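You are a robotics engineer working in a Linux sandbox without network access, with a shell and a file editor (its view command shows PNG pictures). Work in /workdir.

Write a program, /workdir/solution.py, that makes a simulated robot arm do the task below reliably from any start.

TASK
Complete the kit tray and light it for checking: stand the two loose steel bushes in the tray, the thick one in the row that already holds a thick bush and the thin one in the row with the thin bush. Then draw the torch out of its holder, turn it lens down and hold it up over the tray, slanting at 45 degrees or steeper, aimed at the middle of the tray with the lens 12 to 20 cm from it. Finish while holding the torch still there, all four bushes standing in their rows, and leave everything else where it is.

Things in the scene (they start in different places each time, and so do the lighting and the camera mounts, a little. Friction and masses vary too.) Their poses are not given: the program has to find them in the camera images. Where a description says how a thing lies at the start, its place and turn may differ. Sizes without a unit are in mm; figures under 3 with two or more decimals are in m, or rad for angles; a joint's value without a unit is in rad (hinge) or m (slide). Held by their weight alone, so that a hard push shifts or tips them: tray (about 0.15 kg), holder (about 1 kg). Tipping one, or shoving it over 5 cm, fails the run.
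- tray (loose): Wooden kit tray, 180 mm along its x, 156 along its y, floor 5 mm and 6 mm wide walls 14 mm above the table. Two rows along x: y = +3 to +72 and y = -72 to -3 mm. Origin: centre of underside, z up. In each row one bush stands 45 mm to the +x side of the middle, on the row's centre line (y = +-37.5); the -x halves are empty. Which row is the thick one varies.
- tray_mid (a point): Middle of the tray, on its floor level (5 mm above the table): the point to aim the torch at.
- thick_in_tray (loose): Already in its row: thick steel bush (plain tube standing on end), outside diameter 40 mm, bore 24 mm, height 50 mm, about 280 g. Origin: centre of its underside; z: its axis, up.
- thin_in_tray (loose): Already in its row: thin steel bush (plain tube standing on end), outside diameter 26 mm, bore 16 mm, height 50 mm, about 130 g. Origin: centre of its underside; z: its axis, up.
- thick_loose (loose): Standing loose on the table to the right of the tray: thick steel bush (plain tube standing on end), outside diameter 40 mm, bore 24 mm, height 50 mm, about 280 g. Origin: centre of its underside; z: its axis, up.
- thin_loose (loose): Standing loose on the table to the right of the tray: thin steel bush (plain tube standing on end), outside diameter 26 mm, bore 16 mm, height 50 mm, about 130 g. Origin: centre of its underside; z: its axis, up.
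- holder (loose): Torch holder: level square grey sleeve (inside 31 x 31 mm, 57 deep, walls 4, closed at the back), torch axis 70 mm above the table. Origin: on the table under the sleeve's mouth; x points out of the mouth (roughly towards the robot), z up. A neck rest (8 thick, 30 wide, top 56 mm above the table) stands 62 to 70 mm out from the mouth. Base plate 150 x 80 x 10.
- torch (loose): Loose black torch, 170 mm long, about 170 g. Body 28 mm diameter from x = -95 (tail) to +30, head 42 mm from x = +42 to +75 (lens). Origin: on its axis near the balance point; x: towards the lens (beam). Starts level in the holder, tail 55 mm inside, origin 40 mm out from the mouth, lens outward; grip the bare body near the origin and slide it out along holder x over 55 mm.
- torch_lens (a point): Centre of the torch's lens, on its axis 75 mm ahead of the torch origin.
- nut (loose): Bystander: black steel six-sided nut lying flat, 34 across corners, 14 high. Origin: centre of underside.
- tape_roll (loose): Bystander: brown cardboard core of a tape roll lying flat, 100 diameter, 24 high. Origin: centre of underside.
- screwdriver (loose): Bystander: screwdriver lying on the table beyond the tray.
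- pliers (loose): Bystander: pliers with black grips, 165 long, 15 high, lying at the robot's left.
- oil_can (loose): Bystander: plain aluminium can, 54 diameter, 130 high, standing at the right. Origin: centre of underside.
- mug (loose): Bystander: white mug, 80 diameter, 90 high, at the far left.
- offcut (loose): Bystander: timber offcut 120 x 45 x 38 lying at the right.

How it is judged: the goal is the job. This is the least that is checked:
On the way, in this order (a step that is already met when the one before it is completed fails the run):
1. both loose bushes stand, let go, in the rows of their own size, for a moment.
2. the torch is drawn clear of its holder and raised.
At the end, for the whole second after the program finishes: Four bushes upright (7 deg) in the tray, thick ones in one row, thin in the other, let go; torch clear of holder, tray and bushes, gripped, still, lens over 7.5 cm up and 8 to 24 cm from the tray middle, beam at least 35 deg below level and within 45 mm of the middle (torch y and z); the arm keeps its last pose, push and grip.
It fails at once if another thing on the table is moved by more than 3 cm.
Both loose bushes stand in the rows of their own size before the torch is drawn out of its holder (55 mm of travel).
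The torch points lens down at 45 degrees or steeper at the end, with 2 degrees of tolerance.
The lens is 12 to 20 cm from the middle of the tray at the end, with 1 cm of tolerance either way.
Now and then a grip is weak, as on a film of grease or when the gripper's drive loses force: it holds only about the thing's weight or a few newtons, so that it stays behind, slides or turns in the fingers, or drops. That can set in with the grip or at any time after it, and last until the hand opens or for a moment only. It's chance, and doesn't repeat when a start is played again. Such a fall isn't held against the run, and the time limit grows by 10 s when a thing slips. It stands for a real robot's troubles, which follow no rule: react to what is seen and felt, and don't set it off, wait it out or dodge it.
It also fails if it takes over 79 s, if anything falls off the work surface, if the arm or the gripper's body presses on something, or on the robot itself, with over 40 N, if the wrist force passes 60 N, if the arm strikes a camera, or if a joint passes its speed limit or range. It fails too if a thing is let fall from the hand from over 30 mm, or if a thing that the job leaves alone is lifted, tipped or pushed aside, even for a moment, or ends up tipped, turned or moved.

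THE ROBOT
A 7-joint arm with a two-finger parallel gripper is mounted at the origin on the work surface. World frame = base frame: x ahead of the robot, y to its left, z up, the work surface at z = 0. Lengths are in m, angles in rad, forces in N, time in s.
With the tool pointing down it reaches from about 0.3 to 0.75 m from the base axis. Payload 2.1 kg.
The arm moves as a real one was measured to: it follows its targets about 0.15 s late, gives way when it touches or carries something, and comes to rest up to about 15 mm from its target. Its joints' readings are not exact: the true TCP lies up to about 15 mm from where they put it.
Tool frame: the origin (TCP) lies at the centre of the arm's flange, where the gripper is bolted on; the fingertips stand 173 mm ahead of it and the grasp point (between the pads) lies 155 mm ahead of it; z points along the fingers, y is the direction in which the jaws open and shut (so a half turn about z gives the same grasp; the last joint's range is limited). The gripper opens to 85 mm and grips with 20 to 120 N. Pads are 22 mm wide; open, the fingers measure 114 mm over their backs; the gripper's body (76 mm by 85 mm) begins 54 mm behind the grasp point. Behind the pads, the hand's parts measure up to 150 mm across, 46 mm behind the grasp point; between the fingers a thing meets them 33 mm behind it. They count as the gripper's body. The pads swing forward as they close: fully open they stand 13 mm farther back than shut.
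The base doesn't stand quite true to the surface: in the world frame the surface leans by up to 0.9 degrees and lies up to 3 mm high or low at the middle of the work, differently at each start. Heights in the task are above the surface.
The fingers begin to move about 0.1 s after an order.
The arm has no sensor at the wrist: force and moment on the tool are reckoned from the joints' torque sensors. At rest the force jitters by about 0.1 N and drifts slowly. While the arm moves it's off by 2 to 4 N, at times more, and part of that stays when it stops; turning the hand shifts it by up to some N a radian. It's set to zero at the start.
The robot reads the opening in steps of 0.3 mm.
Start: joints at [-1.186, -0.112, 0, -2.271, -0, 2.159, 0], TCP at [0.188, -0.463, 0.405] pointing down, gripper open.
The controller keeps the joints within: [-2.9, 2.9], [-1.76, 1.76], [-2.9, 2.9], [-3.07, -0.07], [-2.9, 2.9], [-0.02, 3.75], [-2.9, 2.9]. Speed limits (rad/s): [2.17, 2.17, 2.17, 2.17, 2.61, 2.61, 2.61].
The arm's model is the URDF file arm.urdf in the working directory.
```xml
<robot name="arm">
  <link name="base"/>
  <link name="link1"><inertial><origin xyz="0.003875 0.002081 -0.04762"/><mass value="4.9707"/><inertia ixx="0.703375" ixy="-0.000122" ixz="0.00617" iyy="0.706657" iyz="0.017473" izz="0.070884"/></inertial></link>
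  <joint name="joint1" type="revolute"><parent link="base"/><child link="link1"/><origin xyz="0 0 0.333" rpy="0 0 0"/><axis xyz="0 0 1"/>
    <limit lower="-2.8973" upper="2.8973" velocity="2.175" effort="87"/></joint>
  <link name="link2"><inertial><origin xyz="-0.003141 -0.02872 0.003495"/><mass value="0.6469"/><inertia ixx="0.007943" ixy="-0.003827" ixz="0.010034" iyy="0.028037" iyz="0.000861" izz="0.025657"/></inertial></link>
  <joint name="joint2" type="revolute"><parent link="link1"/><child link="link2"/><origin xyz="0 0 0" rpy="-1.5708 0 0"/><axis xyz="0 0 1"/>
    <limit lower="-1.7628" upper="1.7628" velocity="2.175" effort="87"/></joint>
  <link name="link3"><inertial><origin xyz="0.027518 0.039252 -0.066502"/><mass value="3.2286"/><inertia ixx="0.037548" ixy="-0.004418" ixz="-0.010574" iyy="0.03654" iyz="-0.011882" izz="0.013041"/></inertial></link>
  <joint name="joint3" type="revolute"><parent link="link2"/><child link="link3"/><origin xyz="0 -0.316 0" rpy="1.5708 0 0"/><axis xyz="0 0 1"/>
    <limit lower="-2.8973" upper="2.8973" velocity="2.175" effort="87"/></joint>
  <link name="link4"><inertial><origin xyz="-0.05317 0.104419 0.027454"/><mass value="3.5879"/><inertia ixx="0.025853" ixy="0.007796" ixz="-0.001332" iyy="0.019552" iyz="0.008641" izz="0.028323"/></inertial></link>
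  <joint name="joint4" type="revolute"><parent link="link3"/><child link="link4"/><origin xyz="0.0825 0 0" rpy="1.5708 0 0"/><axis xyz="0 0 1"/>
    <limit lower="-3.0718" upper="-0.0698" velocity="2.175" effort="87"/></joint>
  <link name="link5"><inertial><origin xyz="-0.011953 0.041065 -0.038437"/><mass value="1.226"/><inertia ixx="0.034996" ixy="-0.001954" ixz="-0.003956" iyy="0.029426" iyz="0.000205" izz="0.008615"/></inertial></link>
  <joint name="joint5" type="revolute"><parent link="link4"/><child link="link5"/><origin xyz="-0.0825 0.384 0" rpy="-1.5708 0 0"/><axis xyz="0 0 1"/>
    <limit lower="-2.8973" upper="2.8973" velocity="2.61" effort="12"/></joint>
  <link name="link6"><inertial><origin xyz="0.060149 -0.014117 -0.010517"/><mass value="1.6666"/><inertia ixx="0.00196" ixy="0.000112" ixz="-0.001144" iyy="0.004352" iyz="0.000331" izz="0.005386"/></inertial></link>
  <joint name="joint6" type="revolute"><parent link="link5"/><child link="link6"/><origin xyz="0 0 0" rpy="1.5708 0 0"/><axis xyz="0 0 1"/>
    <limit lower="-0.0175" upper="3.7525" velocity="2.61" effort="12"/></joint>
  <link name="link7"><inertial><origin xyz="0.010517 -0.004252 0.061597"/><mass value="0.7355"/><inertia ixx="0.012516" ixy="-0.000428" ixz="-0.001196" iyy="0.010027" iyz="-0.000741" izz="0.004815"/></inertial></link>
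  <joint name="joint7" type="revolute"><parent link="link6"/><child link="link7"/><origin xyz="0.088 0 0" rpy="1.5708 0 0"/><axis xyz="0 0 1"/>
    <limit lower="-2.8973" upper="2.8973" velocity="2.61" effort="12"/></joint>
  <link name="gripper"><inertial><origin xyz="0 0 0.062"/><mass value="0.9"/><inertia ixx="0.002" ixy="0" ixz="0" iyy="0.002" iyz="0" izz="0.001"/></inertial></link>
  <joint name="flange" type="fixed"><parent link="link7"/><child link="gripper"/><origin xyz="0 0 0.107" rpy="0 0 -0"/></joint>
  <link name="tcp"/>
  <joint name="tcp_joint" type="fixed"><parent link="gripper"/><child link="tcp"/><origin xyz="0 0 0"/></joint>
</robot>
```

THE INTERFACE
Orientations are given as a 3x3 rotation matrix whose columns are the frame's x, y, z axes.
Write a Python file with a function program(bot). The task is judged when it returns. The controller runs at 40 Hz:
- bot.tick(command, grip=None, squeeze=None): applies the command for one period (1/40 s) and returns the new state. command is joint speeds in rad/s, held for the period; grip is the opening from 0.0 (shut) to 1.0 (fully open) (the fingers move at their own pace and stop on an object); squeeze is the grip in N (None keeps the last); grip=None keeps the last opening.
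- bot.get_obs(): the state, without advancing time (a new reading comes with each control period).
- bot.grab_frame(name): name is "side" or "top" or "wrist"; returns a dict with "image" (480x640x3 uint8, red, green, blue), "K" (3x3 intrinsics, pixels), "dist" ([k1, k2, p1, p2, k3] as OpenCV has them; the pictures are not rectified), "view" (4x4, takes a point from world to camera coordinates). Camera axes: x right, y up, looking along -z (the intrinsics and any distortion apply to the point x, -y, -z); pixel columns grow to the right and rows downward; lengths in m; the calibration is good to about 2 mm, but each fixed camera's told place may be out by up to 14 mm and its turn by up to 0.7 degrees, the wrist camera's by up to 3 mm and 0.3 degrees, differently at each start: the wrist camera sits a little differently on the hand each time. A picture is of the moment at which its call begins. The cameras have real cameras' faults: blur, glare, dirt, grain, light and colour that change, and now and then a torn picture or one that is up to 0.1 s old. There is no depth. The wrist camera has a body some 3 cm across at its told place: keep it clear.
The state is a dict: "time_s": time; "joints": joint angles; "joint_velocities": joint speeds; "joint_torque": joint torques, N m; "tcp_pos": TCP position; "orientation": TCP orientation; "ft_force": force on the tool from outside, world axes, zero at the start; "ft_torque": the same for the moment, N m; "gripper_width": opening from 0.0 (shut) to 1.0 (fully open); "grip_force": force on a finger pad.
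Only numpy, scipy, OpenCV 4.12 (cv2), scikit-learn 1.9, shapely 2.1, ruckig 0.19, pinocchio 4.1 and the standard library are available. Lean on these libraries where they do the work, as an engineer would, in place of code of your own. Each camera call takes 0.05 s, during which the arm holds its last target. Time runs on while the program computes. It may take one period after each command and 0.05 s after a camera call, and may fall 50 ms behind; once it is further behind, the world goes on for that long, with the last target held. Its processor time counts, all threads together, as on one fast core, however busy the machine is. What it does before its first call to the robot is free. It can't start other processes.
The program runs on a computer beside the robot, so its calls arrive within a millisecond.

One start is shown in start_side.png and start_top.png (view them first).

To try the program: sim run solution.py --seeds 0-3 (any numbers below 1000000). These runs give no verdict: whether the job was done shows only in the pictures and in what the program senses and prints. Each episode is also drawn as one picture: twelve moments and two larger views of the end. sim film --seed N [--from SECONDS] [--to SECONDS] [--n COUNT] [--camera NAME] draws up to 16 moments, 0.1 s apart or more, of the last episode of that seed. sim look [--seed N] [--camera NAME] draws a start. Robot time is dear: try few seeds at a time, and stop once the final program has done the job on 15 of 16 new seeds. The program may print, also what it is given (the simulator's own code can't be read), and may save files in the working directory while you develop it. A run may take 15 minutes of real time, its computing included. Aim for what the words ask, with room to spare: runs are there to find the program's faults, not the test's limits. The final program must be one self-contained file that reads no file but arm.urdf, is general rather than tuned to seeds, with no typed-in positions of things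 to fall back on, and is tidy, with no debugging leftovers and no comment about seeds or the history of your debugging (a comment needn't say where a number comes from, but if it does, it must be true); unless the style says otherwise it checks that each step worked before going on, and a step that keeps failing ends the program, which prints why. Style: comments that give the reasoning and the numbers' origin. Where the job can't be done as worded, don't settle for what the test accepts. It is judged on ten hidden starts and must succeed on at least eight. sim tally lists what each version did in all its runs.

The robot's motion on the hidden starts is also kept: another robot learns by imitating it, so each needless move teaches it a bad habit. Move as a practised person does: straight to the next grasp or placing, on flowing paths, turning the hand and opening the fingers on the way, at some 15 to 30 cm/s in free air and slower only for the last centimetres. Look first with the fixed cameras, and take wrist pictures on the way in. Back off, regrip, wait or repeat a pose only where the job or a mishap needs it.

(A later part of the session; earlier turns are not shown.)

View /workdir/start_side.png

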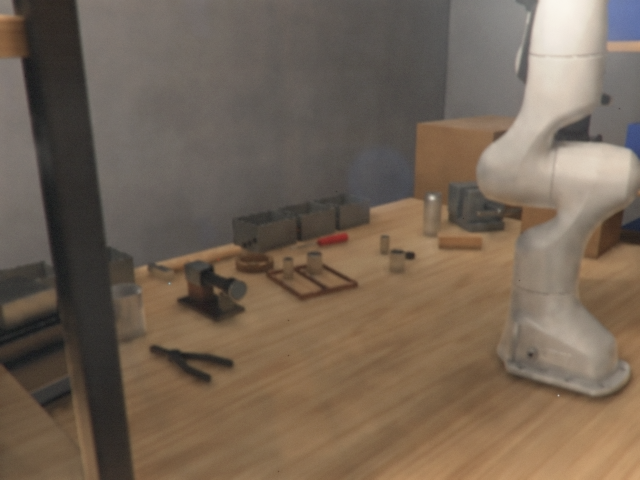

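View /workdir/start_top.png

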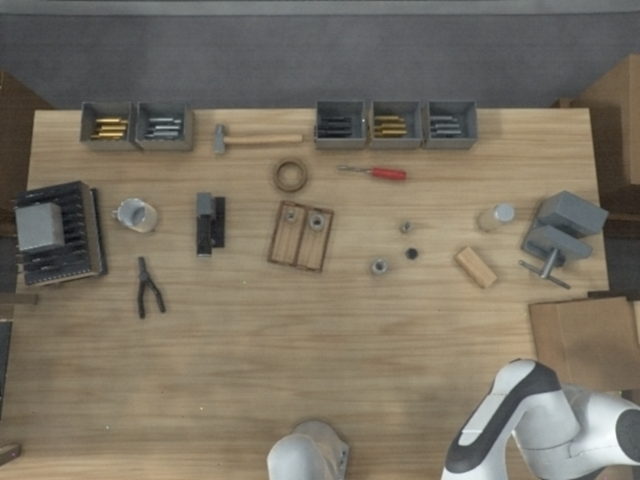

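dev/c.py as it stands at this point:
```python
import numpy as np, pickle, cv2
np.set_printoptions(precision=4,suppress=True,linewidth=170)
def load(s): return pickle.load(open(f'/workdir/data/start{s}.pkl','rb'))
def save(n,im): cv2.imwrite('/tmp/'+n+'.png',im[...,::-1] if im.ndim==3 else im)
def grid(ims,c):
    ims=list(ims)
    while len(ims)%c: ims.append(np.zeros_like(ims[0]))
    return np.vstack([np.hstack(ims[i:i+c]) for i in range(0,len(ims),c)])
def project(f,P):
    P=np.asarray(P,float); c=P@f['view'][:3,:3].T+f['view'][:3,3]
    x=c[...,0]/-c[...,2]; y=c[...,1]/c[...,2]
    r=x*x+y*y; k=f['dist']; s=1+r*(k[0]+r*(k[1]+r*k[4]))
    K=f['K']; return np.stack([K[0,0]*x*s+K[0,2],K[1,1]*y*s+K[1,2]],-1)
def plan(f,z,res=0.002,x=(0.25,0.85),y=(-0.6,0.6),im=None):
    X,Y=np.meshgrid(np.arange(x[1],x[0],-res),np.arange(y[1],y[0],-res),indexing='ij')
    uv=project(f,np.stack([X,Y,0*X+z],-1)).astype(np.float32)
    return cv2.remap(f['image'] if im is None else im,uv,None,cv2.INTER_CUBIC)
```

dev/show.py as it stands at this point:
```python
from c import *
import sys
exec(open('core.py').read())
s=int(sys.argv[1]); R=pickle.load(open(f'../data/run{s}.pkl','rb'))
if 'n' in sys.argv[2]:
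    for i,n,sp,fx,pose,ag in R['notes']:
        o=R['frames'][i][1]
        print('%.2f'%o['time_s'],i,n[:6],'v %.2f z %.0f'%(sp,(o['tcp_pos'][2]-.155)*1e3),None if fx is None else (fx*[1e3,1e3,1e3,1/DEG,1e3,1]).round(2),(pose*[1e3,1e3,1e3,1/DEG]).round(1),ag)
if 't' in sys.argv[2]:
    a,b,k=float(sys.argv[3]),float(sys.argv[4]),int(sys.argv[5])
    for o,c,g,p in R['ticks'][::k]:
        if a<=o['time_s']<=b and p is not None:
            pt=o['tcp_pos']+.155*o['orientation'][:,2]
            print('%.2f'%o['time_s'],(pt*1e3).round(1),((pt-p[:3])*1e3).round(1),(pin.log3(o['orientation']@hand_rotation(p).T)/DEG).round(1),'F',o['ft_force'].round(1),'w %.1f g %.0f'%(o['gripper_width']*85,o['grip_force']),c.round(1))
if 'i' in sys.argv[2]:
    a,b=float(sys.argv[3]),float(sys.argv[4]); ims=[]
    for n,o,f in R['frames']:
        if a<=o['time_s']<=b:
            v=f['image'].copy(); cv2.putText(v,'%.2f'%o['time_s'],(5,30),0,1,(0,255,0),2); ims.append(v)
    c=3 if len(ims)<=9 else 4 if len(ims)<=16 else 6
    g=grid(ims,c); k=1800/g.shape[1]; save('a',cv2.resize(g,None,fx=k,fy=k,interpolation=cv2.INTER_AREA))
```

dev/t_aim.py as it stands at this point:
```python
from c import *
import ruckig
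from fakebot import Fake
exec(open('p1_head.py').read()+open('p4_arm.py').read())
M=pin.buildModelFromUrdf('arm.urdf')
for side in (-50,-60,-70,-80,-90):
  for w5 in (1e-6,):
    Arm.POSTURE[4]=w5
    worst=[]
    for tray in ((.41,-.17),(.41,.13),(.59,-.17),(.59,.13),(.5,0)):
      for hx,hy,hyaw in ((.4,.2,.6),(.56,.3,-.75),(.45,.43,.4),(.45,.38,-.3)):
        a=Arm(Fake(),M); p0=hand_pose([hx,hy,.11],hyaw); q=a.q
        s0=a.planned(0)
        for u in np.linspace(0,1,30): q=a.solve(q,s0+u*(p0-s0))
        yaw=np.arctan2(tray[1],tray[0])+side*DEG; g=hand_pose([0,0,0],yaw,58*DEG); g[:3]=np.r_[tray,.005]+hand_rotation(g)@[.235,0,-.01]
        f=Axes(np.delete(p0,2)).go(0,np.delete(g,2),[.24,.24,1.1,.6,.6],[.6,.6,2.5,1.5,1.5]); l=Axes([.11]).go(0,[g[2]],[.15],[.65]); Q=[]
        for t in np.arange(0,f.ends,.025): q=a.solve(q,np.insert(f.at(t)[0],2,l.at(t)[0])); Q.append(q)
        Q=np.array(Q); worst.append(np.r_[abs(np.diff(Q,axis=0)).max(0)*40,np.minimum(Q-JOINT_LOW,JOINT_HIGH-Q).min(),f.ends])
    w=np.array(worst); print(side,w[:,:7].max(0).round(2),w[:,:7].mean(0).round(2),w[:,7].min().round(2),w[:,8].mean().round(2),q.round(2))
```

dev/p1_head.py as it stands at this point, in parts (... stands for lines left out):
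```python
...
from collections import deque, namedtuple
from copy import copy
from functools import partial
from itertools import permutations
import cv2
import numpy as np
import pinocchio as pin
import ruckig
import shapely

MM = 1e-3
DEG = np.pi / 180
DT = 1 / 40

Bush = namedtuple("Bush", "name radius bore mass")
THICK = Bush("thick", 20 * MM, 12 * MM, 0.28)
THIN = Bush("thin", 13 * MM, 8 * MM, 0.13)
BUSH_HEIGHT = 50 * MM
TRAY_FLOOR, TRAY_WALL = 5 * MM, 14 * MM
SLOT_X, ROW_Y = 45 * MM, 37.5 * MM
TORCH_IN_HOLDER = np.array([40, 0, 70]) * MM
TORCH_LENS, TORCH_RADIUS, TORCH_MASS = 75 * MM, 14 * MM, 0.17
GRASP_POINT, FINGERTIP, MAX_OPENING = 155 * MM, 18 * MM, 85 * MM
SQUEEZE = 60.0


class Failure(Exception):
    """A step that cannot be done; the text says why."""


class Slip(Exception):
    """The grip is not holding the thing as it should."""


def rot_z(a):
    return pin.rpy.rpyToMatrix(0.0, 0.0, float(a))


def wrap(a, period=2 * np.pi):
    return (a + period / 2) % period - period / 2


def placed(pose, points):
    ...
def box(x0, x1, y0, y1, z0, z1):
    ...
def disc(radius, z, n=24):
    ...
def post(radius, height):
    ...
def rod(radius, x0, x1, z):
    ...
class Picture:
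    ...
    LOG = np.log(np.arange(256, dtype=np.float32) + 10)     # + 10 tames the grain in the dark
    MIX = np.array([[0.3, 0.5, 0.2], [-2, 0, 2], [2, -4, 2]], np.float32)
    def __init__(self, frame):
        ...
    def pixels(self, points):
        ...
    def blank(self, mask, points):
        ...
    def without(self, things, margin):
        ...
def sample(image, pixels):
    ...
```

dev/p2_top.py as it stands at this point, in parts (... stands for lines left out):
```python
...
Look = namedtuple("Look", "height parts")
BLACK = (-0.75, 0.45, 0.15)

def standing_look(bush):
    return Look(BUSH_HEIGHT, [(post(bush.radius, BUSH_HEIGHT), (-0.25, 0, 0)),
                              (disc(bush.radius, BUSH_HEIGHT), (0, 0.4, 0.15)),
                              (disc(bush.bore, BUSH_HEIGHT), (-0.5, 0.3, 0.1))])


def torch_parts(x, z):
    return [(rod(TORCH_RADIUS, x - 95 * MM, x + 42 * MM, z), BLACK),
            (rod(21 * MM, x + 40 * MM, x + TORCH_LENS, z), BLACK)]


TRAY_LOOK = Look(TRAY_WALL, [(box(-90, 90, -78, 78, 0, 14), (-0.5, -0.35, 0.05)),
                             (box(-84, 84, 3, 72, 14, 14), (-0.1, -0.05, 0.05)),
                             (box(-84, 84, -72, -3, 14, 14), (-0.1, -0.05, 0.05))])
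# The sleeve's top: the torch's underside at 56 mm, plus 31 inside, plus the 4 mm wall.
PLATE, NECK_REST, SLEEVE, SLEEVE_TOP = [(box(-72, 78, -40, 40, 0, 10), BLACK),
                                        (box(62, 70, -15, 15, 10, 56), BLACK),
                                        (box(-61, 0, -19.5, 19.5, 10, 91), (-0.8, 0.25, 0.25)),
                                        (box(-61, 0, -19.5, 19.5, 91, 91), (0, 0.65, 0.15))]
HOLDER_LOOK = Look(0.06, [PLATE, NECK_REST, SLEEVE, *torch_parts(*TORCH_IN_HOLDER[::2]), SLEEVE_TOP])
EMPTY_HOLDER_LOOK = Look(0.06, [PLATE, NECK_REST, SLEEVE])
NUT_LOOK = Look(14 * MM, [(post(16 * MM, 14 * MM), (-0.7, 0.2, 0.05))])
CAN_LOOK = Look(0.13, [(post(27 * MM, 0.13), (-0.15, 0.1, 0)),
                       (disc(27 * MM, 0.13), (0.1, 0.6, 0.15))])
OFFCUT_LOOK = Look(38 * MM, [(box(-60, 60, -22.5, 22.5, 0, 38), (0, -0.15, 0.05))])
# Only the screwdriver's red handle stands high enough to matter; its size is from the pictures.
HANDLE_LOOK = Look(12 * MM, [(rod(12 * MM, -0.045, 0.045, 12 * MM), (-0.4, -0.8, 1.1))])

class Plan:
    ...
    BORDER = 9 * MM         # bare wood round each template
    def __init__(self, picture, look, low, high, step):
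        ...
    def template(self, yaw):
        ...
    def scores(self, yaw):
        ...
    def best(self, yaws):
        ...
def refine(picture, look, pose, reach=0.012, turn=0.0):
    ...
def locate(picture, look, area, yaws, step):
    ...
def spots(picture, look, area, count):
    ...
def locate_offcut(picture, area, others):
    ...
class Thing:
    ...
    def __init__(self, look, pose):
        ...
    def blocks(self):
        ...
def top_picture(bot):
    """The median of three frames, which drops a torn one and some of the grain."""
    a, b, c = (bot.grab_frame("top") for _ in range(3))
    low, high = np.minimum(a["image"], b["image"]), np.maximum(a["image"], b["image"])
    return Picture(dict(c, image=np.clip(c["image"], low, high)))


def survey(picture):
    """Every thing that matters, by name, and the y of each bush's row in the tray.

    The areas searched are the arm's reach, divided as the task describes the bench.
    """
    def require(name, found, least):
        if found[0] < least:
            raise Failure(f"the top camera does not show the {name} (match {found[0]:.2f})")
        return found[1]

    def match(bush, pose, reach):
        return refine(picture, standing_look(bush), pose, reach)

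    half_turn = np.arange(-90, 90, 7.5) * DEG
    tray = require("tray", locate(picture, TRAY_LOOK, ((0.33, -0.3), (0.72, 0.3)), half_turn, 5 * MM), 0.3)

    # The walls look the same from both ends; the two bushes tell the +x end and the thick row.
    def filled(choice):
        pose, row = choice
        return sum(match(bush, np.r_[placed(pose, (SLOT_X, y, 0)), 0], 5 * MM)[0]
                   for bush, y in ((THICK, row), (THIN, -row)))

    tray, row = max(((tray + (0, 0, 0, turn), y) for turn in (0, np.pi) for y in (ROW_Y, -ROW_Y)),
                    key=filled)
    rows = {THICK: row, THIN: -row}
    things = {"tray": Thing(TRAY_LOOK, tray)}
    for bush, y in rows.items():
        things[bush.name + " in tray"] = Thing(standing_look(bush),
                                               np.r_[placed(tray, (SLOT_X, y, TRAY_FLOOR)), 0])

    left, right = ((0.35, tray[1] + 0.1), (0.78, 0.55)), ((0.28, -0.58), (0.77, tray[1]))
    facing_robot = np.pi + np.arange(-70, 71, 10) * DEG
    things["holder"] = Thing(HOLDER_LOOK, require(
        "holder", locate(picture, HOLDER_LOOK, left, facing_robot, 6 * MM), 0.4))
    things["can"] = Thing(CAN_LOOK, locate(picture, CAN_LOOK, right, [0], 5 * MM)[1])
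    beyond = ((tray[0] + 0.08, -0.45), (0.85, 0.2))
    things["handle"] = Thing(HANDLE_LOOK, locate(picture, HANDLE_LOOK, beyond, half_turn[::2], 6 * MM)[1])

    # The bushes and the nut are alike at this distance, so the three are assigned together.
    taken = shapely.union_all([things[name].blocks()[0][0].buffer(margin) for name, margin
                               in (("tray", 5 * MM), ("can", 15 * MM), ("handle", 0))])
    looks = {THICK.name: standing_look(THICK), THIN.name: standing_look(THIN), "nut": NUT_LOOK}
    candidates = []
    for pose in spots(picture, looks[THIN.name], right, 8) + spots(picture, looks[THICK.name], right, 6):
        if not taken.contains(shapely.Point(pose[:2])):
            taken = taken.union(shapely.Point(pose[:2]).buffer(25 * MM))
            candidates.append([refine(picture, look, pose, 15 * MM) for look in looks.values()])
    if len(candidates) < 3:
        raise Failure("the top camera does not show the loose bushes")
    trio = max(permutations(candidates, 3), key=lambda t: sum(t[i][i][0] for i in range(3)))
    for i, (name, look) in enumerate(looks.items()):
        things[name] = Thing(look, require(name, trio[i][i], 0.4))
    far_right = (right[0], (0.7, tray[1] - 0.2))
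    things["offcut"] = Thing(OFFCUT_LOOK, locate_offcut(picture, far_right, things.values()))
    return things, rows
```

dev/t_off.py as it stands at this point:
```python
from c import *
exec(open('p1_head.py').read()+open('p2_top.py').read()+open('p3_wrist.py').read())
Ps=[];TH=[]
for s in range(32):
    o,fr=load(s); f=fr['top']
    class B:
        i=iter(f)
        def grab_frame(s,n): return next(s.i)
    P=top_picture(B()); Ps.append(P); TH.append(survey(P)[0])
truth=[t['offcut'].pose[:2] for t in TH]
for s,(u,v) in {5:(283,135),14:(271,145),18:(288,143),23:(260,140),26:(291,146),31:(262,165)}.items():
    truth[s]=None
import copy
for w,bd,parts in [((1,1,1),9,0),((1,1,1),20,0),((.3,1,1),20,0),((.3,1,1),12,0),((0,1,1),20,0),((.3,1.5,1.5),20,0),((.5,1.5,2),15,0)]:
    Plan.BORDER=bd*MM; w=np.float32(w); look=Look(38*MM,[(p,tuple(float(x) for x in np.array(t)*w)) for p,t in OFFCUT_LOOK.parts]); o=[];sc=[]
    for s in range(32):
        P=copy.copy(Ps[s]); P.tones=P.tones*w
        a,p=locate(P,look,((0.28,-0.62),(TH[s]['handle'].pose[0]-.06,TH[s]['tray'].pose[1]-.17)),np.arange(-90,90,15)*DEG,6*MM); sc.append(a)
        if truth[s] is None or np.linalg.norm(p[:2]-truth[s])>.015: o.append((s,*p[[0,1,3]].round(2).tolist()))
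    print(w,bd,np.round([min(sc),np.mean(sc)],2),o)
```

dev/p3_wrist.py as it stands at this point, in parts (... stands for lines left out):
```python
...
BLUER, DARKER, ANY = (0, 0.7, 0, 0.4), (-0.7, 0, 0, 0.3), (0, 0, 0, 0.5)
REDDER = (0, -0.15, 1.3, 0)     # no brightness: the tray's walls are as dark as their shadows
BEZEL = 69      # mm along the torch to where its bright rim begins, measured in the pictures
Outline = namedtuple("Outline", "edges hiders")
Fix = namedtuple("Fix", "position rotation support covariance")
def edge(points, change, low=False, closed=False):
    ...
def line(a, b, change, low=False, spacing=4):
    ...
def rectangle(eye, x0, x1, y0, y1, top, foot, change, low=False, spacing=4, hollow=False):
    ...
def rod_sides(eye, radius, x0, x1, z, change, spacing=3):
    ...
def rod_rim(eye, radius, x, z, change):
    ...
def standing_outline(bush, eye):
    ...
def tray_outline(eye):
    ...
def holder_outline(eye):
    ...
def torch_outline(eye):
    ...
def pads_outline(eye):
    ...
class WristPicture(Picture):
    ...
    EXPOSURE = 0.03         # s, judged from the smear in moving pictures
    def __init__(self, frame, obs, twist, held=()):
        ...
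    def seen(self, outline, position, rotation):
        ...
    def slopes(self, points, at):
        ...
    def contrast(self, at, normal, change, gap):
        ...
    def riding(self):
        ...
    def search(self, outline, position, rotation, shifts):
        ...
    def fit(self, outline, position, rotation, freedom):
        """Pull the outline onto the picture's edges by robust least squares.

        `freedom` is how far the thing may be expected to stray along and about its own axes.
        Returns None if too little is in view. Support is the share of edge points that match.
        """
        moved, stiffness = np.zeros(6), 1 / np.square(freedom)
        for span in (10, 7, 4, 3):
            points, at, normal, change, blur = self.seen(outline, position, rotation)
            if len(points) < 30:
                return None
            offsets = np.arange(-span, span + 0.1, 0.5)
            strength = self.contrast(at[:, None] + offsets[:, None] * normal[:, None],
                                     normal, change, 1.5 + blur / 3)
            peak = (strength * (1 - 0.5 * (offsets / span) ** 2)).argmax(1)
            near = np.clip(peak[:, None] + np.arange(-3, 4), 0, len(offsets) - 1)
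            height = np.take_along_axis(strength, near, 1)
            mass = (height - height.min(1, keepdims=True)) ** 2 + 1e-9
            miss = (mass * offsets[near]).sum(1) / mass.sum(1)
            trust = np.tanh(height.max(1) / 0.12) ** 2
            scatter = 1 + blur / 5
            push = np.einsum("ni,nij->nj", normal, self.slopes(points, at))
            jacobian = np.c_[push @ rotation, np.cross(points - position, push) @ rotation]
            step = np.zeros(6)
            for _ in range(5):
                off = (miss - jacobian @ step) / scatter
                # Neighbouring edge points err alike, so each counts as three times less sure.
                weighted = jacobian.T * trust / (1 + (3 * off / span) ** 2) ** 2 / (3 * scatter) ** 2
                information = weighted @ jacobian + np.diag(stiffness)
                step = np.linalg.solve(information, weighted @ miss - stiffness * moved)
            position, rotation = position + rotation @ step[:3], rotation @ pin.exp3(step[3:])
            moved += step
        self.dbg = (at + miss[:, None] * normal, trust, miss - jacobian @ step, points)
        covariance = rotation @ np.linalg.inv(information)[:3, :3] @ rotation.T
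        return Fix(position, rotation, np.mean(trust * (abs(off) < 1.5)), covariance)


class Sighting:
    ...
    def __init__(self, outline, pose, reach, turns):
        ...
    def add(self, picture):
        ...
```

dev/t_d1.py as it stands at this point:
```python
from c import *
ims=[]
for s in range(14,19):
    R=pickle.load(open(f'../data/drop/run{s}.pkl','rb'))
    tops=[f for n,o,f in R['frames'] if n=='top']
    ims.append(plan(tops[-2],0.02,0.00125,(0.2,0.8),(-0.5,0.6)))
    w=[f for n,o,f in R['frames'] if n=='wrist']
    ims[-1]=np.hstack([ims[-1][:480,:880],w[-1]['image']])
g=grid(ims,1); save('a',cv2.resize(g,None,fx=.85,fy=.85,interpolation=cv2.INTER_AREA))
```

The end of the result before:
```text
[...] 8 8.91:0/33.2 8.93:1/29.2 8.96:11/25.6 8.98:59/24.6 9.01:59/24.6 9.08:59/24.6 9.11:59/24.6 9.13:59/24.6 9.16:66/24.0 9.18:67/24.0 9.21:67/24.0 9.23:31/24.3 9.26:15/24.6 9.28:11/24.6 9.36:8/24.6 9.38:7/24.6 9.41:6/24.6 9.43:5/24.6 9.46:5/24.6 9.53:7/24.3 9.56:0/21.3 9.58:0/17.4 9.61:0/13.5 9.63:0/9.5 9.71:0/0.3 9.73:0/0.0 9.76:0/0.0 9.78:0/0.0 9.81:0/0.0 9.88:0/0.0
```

```bash
cd /workdir/dev; cat > t_w3.py <<'E'
from c import *
ims=[]
for s,a,b in ((14,3.3,6),(18,4.1,6.7),(7,3.4,6.2),(8,8.98,10.2),(5,16.5,17.6)):
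    R=pickle.load(open(f'../data/run{s}.pkl','rb'))
    F=[(o,f) for n,o,f in R['frames'] if a<o['time_s']<b]
    F=F[:5]+F[-1:]
    while len(F)<6: F.append(F[-1])
    for o,f in F:
        v=f['image'][200:480,90:410].copy(); cv2.putText(v,'%d %.2f g%.0f'%(s,o['time_s'],o['grip_force']),(5,20),0,.7,(0,255,0),2); ims.append(v)
save('a',grid(ims,6))
E
python3 t_w3.py; python3 show.py 18 t 4.0 4.7 1;  python3 show.py 5 t 16.7 17.2 1
```

View /tmp/a.png

```text
4.01 [ 478.2 -218.7   40.5] [-0.7  0.6 -0.5] [ 0.  -0.  -0.3] F [ 0.2 -2.6  0.8] w 36.8 g 0 [-0. -0. -0.  0. -0. -0. -0.]
4.03 [ 478.4 -218.8   40.6] [-0.6  0.6 -0.4] [ 0.  -0.  -0.3] F [-0.2 -2.7  0.4] w 33.2 g 0 [-0. -0. -0.  0. -0. -0. -0.]
4.06 [ 478.5 -218.9   40.7] [-0.5  0.5 -0.3] [ 0.  -0.  -0.3] F [-0.3 -2.4  0.4] w 29.2 g 0 [-0.  0. -0.  0. -0. -0. -0.]
4.08 [ 478.6 -218.9   40.8] [-0.4  0.5 -0.3] [ 0.  -0.1 -0.3] F [-0.4 -2.9  0.2] w 25.6 g 1 [-0.  0. -0.  0. -0. -0. -0.]
4.11 [ 478.9 -219.    41.1] [-0.1  0.4  0.1] [ 0.  -0.1 -0.3] F [-0.1 -2.6 -0.7] w 24.0 g 59 [-0.  0. -0.  0. -0. -0. -0.]
4.13 [ 479.2 -219.2   41.3] [0.3 0.2 0.3] [-0.  -0.1 -0.2] F [-0.8 -2.4 -0.7] w 24.0 g 59 [-0.  -0.2  0.  -0.  -0.  -0.1 -0. ]
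4.16 [ 479.3 -219.2   41.4] [0.4 0.2 0.4] [-0.  -0.1 -0.2] F [-0.6 -2.4 -0.9] w 24.0 g 59 [-0.  -0.2 -0.  -0.1 -0.  -0.2 -0. ]
4.18 [ 479.3 -219.2   41.4] [0.4 0.2 0.4] [-0.  -0.1 -0.2] F [-0.7 -2.5 -1.1] w 24.0 g 59 [-0.  -0.3  0.  -0.1 -0.  -0.3 -0. ]
4.21 [ 479.3 -219.2   41.4] [0.4 0.2 0.4] [-0.  -0.1 -0.2] F [-0.8 -2.4 -1.3] w 24.0 g 59 [ 0.  -0.3 -0.  -0.1 -0.  -0.3 -0. ]
4.23 [ 479.4 -219.2   41.4] [0.4 0.2 0.3] [-0.  -0.1 -0.2] F [-1.2 -3.  -1.1] w 24.0 g 59 [ 0.  -0.3 -0.  -0.1 -0.  -0.3 -0. ]
4.26 [ 479.4 -219.3   41.4] [0.4 0.1 0.2] [-0.  -0.1 -0.2] F [-1.4 -3.1 -1.3] w 24.0 g 59 [-0.  -0.6 -0.  -0.2  0.  -0.6 -0. ]
4.33 [ 480.  -219.5   42.5] [ 1.  -0.1 -0.7] [-0.1 -0.2 -0.1] F [-1.5 -3.  -2.4] w 24.0 g 63 [ 0.  -0.4 -0.  -0.  -0.  -0.5  0. ]
4.36 [ 480.3 -219.7   43.5] [ 1.3 -0.3 -1. ] [-0.1 -0.3 -0.1] F [-0.2 -2.6 -2.2] w 24.0 g 50 [-0.  -0.2 -0.  -0.  -0.  -0.3 -0. ]
4.38 [ 480.7 -219.9   44.9] [ 1.7 -0.5 -1.3] [-0.1 -0.4 -0.1] F [-0.8 -3.9 -2.5] w 24.3 g 35 [-0.  -0.2 -0.   0.  -0.  -0.3 -0. ]
4.41 [ 481.  -220.    46.5] [ 2.1 -0.6 -1.6] [-0.1 -0.4 -0.1] F [ 0.3 -2.6 -1.9] w 24.3 g 31 [-0.  -0.2 -0.   0.  -0.  -0.3 -0. ]
4.43 [ 481.2 -220.1   48.4] [ 2.2 -0.7 -1.9] [-0.2 -0.4 -0.1] F [-0.4 -2.2 -3.3] w 24.3 g 29 [-0.  -0.2 -0.   0.  -0.  -0.2 -0. ]
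4.46 [ 481.2 -220.1   50.6] [ 2.3 -0.7 -2.2] [-0.2 -0.4 -0.1] F [ 0.2 -3.1 -2. ] w 24.3 g 28 [ 0.2 -0.3 -0.  -0.  -0.  -0.3  0.2]
4.53 [ 481.  -220.    58.1] [ 2.  -0.6 -2.3] [-0.1 -0.3 -0.1] F [-0.6 -4.2 -2.1] w 24.3 g 28 [ 0.3 -0.3 -0.1 -0.1 -0.  -0.1  0.4]
4.56 [ 480.9 -219.9   60.9] [ 1.9 -0.5 -2.1] [-0.1 -0.3 -0.1] F [-1.1 -4.5 -2.2] w 24.3 g 28 [ 0.2 -0.1 -0.1 -0.1 -0.   0.   0.3]
4.58 [ 480.8 -219.7   63.6] [ 1.8 -0.6 -1.8] [-0.1 -0.2 -0.1] F [ 0.9 -3.3 -1.9] w 24.3 g 28 [ 0.2 -0.1 -0.1 -0.1 -0.   0.1  0.3]
4.61 [ 480.8 -219.5   66.2] [ 1.8 -0.7 -1.5] [-0.  -0.2 -0.1] F [ 1.1 -2.2 -1.4] w 24.3 g 28 [ 0.3 -0.1 -0.1 -0.2 -0.   0.1  0.3]
4.63 [ 480.9 -219.    68.6] [ 1.8 -0.9 -1.1] [-0.  -0.2 -0. ] F [-0.7 -4.7 -1.6] w 24.3 g 28 [ 0.2 -0.2 -0.  -0.2 -0.   0.1  0.3]
4.66 [ 481.  -218.3   70.7] [ 1.9 -1.1 -0.7] [-0.  -0.2  0.1] F [ 0.  -4.3 -1.9] w 24.3 g 28 [ 0.5 -0.4 -0.1 -0.5 -0.   0.5  0.5]
16.72 [489.3  79.9 216.2] [-0.2 -1.1 -0.4] [-0.2 -0.2 -0. ] F [-2.1 -0.2 -2.2] w 25.6 g 59 [-0.2  0.1  0.  -0.  -0.6 -0.1  1.2]
16.74 [490.1  75.4 217.1] [-0.2 -0.8 -0.4] [-0.1 -0.   0.2] F [-1.2  1.9 -1.2] w 25.6 g 59 [-0.2  0.1  0.  -0.  -0.6 -0.1  1.2]
16.77 [490.8  70.9 217.9] [-0.2 -0.7 -0.3] [-0.   0.   0.3] F [-2.1  0.5 -2.5] w 25.6 g 59 [-0.2  0.   0.  -0.  -0.6 -0.2  1.3]
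16.79 [491.5  66.1 218.7] [-0.3 -0.7  0.1] [-0.  -0.   0.2] F [-2.4  2.1 -2.3] w 25.6 g 59 [-0.2  0.   0.  -0.  -0.6 -0.2  1.2]
16.82 [492.3  61.3 219.4] [-0.3 -0.8  0.6] [-0.  -0.   0.1] F [-3.2  2.1 -1.7] w 25.6 g 59 [-0.3  0.2  0.  -0.1 -1.3 -0.3  2. ]
16.89 [494.8  46.7 221. ] [-0.  -1.2  2.1] [-0.1 -0.2 -0.1] F [-1.4  4.1 -2.7] w 25.6 g 59 [-0.3  0.2  0.  -0.1 -1.3 -0.2  2. ]
16.92 [495.7  41.6 221.5] [ 0.2 -1.5  2.5] [-0.2 -0.3 -0.2] F [-0.7  1.1 -4. ] w 25.6 g 59 [-0.2  0.1  0.  -0.  -0.6 -0.1  2. ]
16.94 [496.5  37.  221.6] [ 0.2 -1.4  2.7] [-0.2 -0.2 -0.1] F [-1.   1.4 -3.5] w 25.6 g 59 [-0.2  0.1  0.  -0.  -0.6 -0.1  1.3]
16.97 [497.3  32.8 221.5] [ 0.2 -0.9  2.6] [-0.1 -0.   0.1] F [-0.7  3.6 -3.3] w 25.6 g 59 [-0.2  0.1  0.  -0.  -0.6 -0.1  1.3]
16.99 [498.1  28.4 221.5] [ 0.3 -0.5  2.6] [-0.   0.1  0.2] F [-0.8  4.  -3.8] w 26.6 g 35 [-0.2  0.1  0.  -0.  -0.7 -0.1  1.3]
17.02 [498.9  23.9 221.4] [ 0.4 -0.3  2.4] [-0.   0.1  0.2] F [-1.2  1.4 -4.2] w 26.6 g 35 [-0.2  0.1  0.  -0.  -0.7 -0.1  1.3]
17.04 [499.8  19.3 221.1] [ 0.5 -0.1  2.2] [-0.   0.   0.1] F [-1.2  3.4 -4. ] w 26.6 g 31 [-0.2  0.1  0.  -0.  -0.7 -0.1  1.3]
17.07 [500.5  14.7 220.9] [ 0.5 -0.   1.9] [-0.  -0.   0.1] F [-1.7  4.1 -4.4] w 26.6 g 31 [-0.3  0.3  0.  -0.  -1.3 -0.3  2. ]
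17.14 [502.8   0.2 219.7] [ 0.5 -0.3  0.8] [-0.1 -0.1 -0.2] F [-1.   4.4 -4.4] w 26.6 g 30 [-0.4  0.3  0.  -0.  -1.3 -0.3  2. ]
17.17 [503.6  -5.  219.5] [ 0.6 -0.8  0.6] [-0.2 -0.2 -0.2] F [-0.1  4.8 -4.4] w 26.6 g 30 [-0.2  0.1  0.  -0.  -0.6 -0.1  2. ]
17.19 [504.3  -9.7 219. ] [ 0.6 -0.8  0.1] [-0.2 -0.1 -0.2] F [-0.4  2.8 -6.1] w 26.6 g 30 [-0.2  0.1  0.  -0.  -0.6 -0.1  1.3]
```

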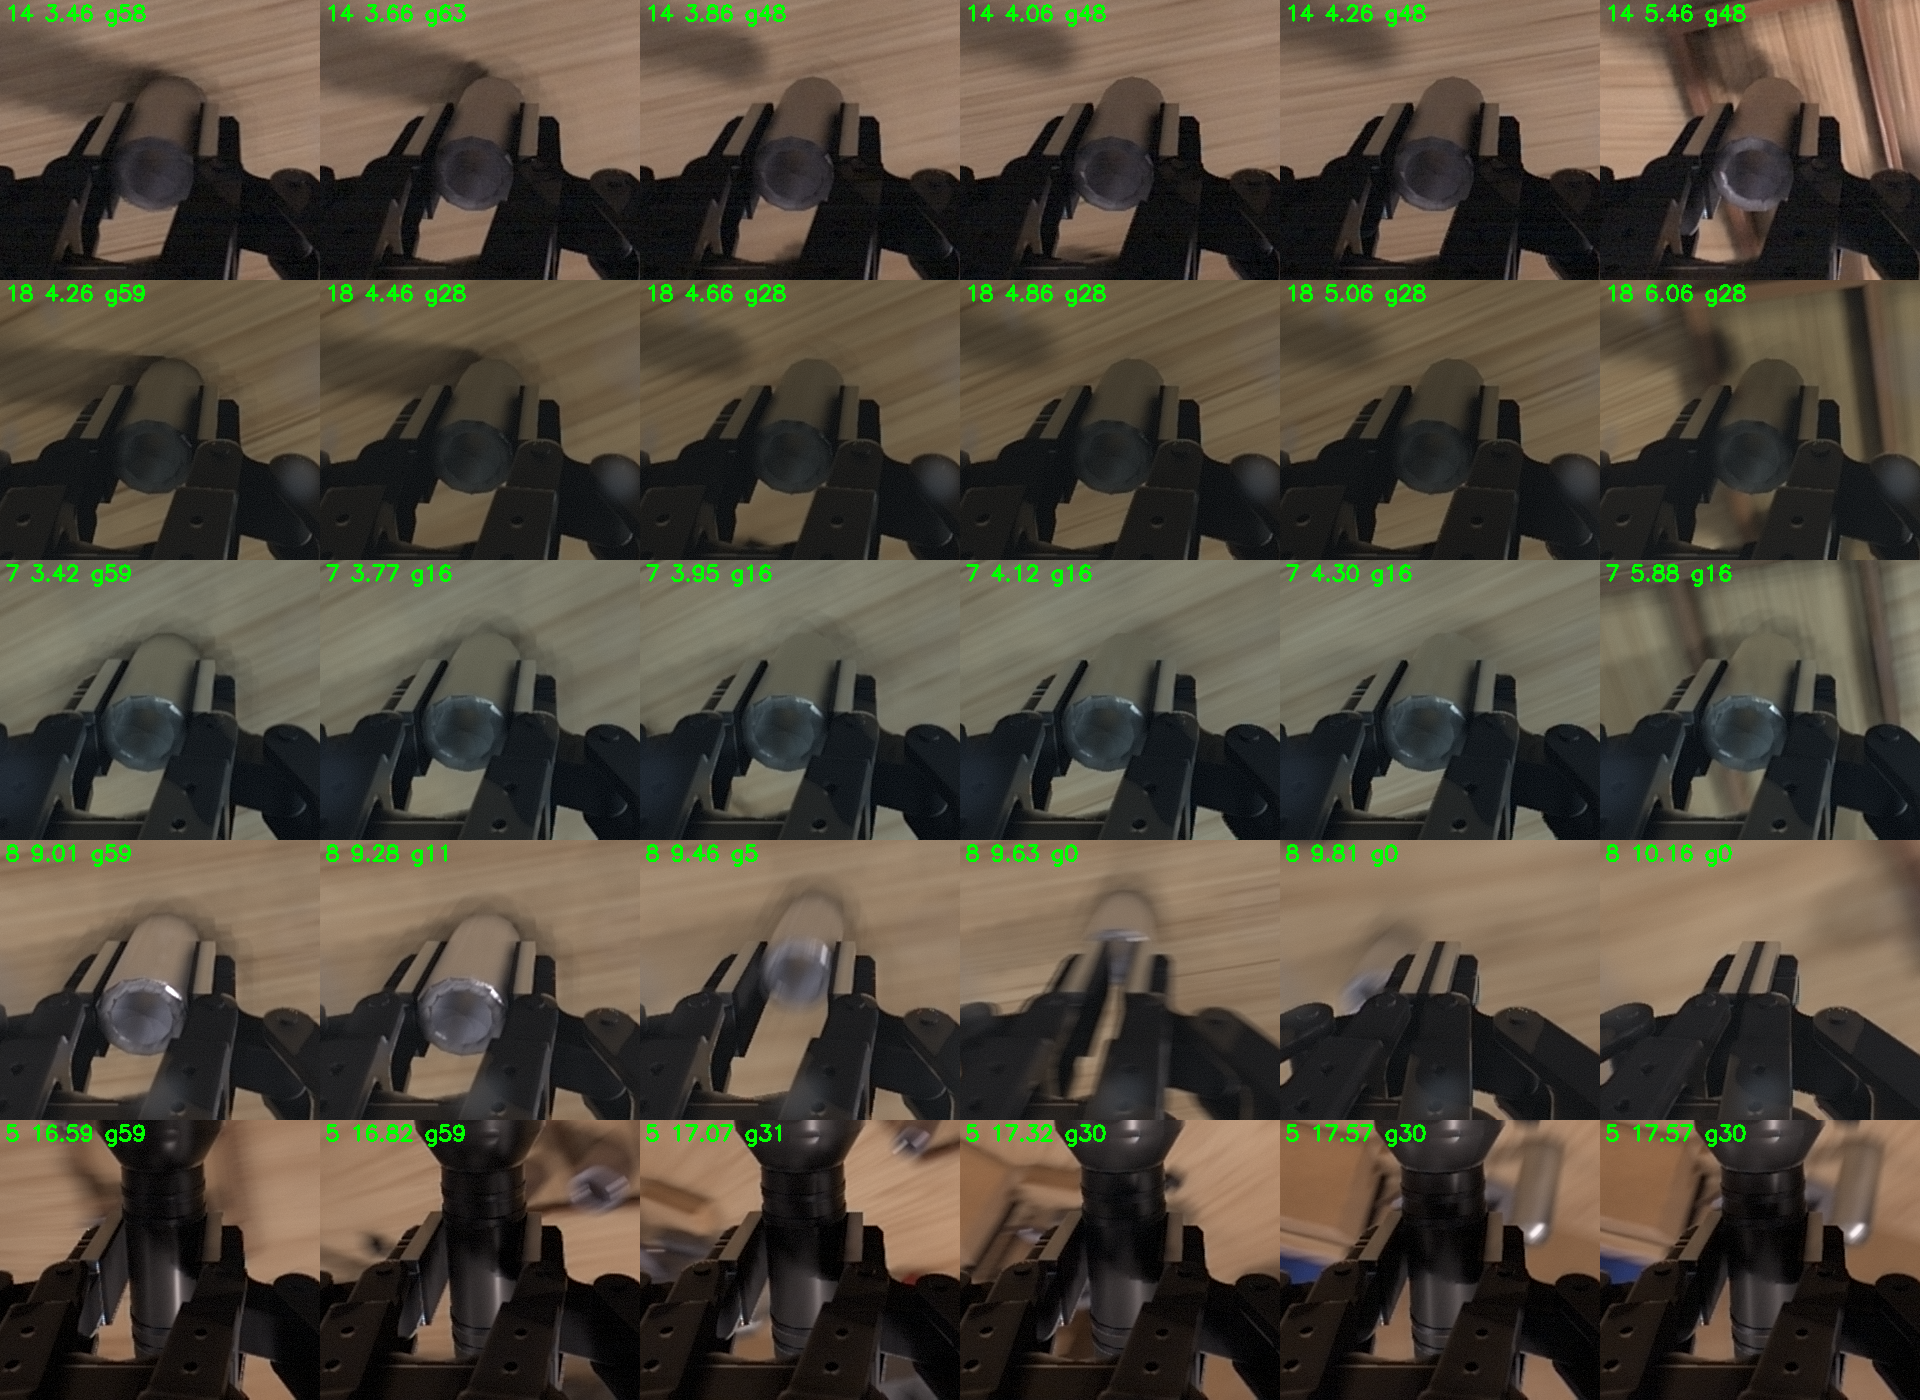

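```bash
cd /workdir/dev; python3 - <<'E'
import re
s=open('p1_head.py').read()
s=s.replace('''Bush = namedtuple("Bush", "name radius bore mass")
THICK = Bush("thick", 20 * MM, 12 * MM, 0.28)
THIN = Bush("thin", 13 * MM, 8 * MM, 0.13)''','''Bush = namedtuple("Bush", "name radius bore mass")
THICK = Bush("thick bush", 20 * MM, 12 * MM, 0.28)
THIN = Bush("thin bush", 13 * MM, 8 * MM, 0.13)''')
s=s.replace('''GRASP_POINT, FINGERTIP, MAX_OPENING = 155 * MM, 18 * MM, 85 * MM
SQUEEZE = 60.0
''','''# On the bench the torch rests on its head and its tail, 137 mm apart and 7 mm different in radius.
TORCH_LYING, TORCH_LYING_DIP = 19 * MM, -7 / 137
GRASP_POINT, FINGERTIP, MAX_OPENING = 155 * MM, 18 * MM, 85 * MM
SQUEEZE, FULL_SQUEEZE = 60.0, 120.0
''')
s=s.replace('''    """A step that cannot be done; the text says why."""


class Slip(Exception):
    """The grip is not holding the thing as it should."""


def rot_z(a):
    return pin.rpy.rpyToMatrix(0.0, 0.0, float(a))
''','''    """The job cannot be done; the text says why."""


class Mishap(Exception):
    """A step went wrong in a way that may be put right."""


def heading(yaw, dip=0.0):
    """The rotation that turns a thing's x to `yaw`, and by `dip` below level."""
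    return pin.rpy.rpyToMatrix(0.0, float(dip), float(yaw))
''')
s=s.replace('rot_z(','heading(')
open('p1_head.py','w').write(s)

s=open('p2_top.py').read().replace('rot_z(','heading(')
s=s.replace('''def torch_parts(x, z):''','''def lying_look(bush):
    """Lying along x, it mirrors the room in a band along its top and the bench in its flanks."""
    r, half = bush.radius, BUSH_HEIGHT / 2
    return Look(r, [(rod(r, -half, half, r), (-0.35, 0.1, 0)),
                    (rod(0.6 * r, -half, half, 1.4 * r), (0, 0.55, 0.15))])


def torch_parts(x, z):''')
s=s.replace('''NUT_LOOK =''','''TORCH_LOOK = Look(TORCH_LYING, torch_parts(0, TORCH_LYING))
NUT_LOOK =''')
s=s.replace('''"""Every thing that matters, by name, and the y of each bush's row in the tray.''','''"""Every thing that matters, by name, and the place of each of the four bushes in the tray.''')
s=s.replace('''    def require(name, found, least):
        if found[0] < least:
            raise Failure(f"the top camera does not show the {name} (match {found[0]:.2f})")
        return found[1]

''','')
s=s.replace('''def survey(picture):''','''def require(name, found, least):
    score, pose = found
    if score < least:
        raise Failure(f"the top camera does not show the {name} (match {score:.2f})")
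    return pose


def survey(picture):''')
s=s.replace('''    rows = {THICK: row, THIN: -row}
    things = {"tray": Thing(TRAY_LOOK, tray)}
    for bush, y in rows.items():
        things[bush.name + " in tray"] = Thing(standing_look(bush),
                                               np.r_[placed(tray, (SLOT_X, y, TRAY_FLOOR)), 0])
''','''    things, slots = {"tray": Thing(TRAY_LOOK, tray)}, {}
    for bush, y in ((THICK, row), (THIN, -row)):
        twin = bush._replace(name="other " + bush.name)
        slots[bush], slots[twin] = (-SLOT_X, y, TRAY_FLOOR), (SLOT_X, y, TRAY_FLOOR)
        things[twin.name] = Thing(standing_look(twin), np.r_[placed(tray, slots[twin]), 0])
''')
s=s.replace('''    return things, rows
''','''    return things, slots


def empty_bench(picture, bushes):
    """The picture's tones with the bushes painted over in the tones around them."""
    keep = picture.without(bushes, 3).astype(np.float32)[..., None]
    around = cv2.blur(picture.tones * keep, (41, 41)) / (cv2.blur(keep, (41, 41))[..., None] + 1e-6)
    return np.where(keep > 0, picture.tones, around)


def find_again(picture, bench, things, bushes, with_torch):
    """Bring `things` up to date after a mishap. The search is in the difference from the empty
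    bench, where nothing shows but the bushes and a torch that has left its holder."""
    tray = things["tray"]
    tray.pose = require("tray", refine(picture, TRAY_LOOK, tray.pose, 0.03, 0.1), 0.3)
    change = copy(picture)
    change.tones = picture.tones - bench
    change.tones -= cv2.blur(change.tones, (101, 101))
    reach = ((0.25, -0.55), (0.78, 0.55))

    def note(name, look, pose):
        pose[2] = TRAY_FLOOR * tray.blocks()[0][0].contains(shapely.Point(pose[:2]))
        things[name] = Thing(look, pose)
        change.tones *= change.without([things[name]], 1)[..., None]

    if with_torch:
        found = locate(change, TORCH_LOOK, reach, np.arange(0, 360, 10) * DEG, 6 * MM)
        note("torch", TORCH_LOOK, require("torch", found, 0.4))
    missing = []
    for bush in bushes:
        look, was = standing_look(bush), things.get(bush.name)
        score, pose = refine(change, look, was.pose) if was else (0, None)
        if score > 0.55:
            note(bush.name, look, pose)
        else:
            missing.append(bush)
    for bush in sorted(missing, key=lambda b: -b.radius):       # a thick one could pass for thin
        standing, lying = standing_look(bush), lying_look(bush)
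        found = [(refine(change, standing, pose, 15 * MM), standing)
                 for pose in spots(change, standing, reach, 4)]
        found.append((locate(change, lying, reach, np.arange(0, 180, 20) * DEG, 4 * MM), lying))
        best, look = max(found, key=lambda f: f[0][0])
        note(bush.name, look, require(bush.name, best, 0.35))


def bare_spot(picture, near, yaw):
    """The spot of plain wood nearest a point that has room for the torch and the open fingers."""
    spots_ = np.mgrid[0.34:0.62:0.025, -0.4:0.45:0.025, 0:1].reshape(3, -1).T
    patch = np.mgrid[-0.115:0.1:0.01, -0.06:0.061:0.01, 0:1].reshape(3, -1).T @ heading(yaw).T
    tones = sample(cv2.blur(picture.tones, (3, 3)), picture.pixels(spots_[:, None] + patch))
    # Grain and light make bare wood vary by up to 0.3 over such a patch.
    marks = np.maximum(np.ptp(tones, axis=1).max(1) - 0.3, 0)
    return spots_[(np.linalg.norm(spots_ - near, axis=1) + 2 * marks).argmin()]
''')
open('p2_top.py','w').write(s)

s=open('p3_wrist.py').read().replace('rot_z(','heading(')
s=s.replace('''        self.dbg = (at + miss[:, None] * normal, trust, miss - jacobian @ step, points)
''','')
open('p3_wrist.py','w').write(s)
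E
cat > t_again.py <<'E'
from c import *
import time,sys
exec(open('p1_head.py').read()+open('p2_top.py').read())
class B:
    def __init__(s,fs): s.fs=list(fs)
    def grab_frame(s,n): return s.fs.pop(0)
_r=require
def require(n,f,l): print('  ',n,'%.2f'%f[0],end=''); return _r(n,f,l)
ims=[]
for s in range(10,19):
    R=pickle.load(open(f'../data/drop/run{s}.pkl','rb'))
    tops=[f for n,o,f in R['frames'] if n=='top']
    p0=top_picture(B(tops[:3])); things,slots=survey(p0); print()
    bench=empty_bench(p0,[things[b.name] for b in slots])
    for b in (THICK,THIN):
        if s<14: del things[b.name]
        else: things[b.name].pose=np.r_[placed(things['tray'].pose,slots[b]),0]
    p=top_picture(B(tops[-3:])); t=time.process_time()
    ch=copy(p); ch.tones=p.tones-bench
    print(s,'stay',[round(float(refine(ch,standing_look(b),things[b.name].pose)[0]),2) for b in slots if b.name in things],end='')
    find_again(p,bench,things,slots,s>=14); print('  t %.2f'%(time.process_time()-t))
    v=cv2.resize(tops[-1]['image'],None,fx=2,fy=2,interpolation=cv2.INTER_CUBIC)
    for n,th in things.items():
        if 'bush' in n or n=='torch':
            for pts,_ in th.look.parts[:2 if n=='torch' else 1]:
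                cv2.polylines(v,[cv2.convexHull(np.rint(p.pixels(placed(th.pose,pts))*2+.5).astype(np.int32))],True,(0,255,0) if 'thick' in n else (255,0,0),1)
    t=time.process_time()
    for near in ((.45,.35,0),(.5,.1,0),(.5,-.2,0)):
        q=bare_spot(p0,near,np.pi); cv2.polylines(v,[cv2.convexHull(np.rint(p.pixels(placed(np.r_[q,np.pi],box(-115,95,-60,60,0,0)))*2).astype(np.int32))],True,(0,0,255),1)
    print('   spot t %.3f'%((time.process_time()-t)/3))
    ims.append(v[330:800,230:1030])
save('a',cv2.resize(grid(ims,3),None,fx=.8,fy=.8,interpolation=cv2.INTER_AREA))
E
python3 t_again.py
```

View /tmp/a.png

```text
   tray 0.60   holder 0.85   thick bush 0.83   thin bush 0.77   nut 0.88
10 stay [0.73, 0.79]   tray 0.53   thick bush 0.82   thin bush 0.83  t 0.40
   spot t 0.018
   tray 0.53   holder 0.74   thick bush 0.77   thin bush 0.71   nut 0.89
11 stay [0.68, 0.7]   tray 0.52   thick bush 0.77   thin bush 0.74  t 0.38
   spot t 0.015
   tray 0.65   holder 0.81   thick bush 0.75   thin bush 0.70   nut 0.85
12 stay [0.69, 0.68]   tray 0.65   thick bush 0.68   thin bush 0.66  t 0.38
   spot t 0.014
   tray 0.50   holder 0.77   thick bush 0.77   thin bush 0.68   nut 0.87
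13 stay [0.73, 0.64]   tray 0.46   thick bush 0.73   thin bush 0.70  t 0.41
   spot t 0.014
   tray 0.59   holder 0.84   thick bush 0.83   thin bush 0.75   nut 0.89
14 stay [0.78, 0.76, 0.73, 0.69]   tray 0.54   torch 0.54  t 0.34
   spot t 0.014
   tray 0.59   holder 0.84   thick bush 0.78   thin bush 0.72   nut 0.89
15 stay [0.78, 0.69, 0.7, 0.68]   tray 0.46   torch 0.82  t 0.33
   spot t 0.013
   tray 0.59   holder 0.91   thick bush 0.77   thin bush 0.64   nut 0.88
16 stay [0.77, 0.7, 0.66, 0.71]   tray 0.52   torch 0.75  t 0.34
   spot t 0.013
   tray 0.50   holder 0.90   thick bush 0.81   thin bush 0.56   nut 0.91
17 stay [0.79, 0.7, 0.74, 0.73]   tray 0.47   torch 0.74  t 0.34
   spot t 0.014
   tray 0.57   holder 0.80   thick bush 0.81   thin bush 0.75   nut 0.86
18 stay [0.74, 0.67, 0.64, 0.7]   tray 0.53   torch 0.83  t 0.33
   spot t 0.013
```

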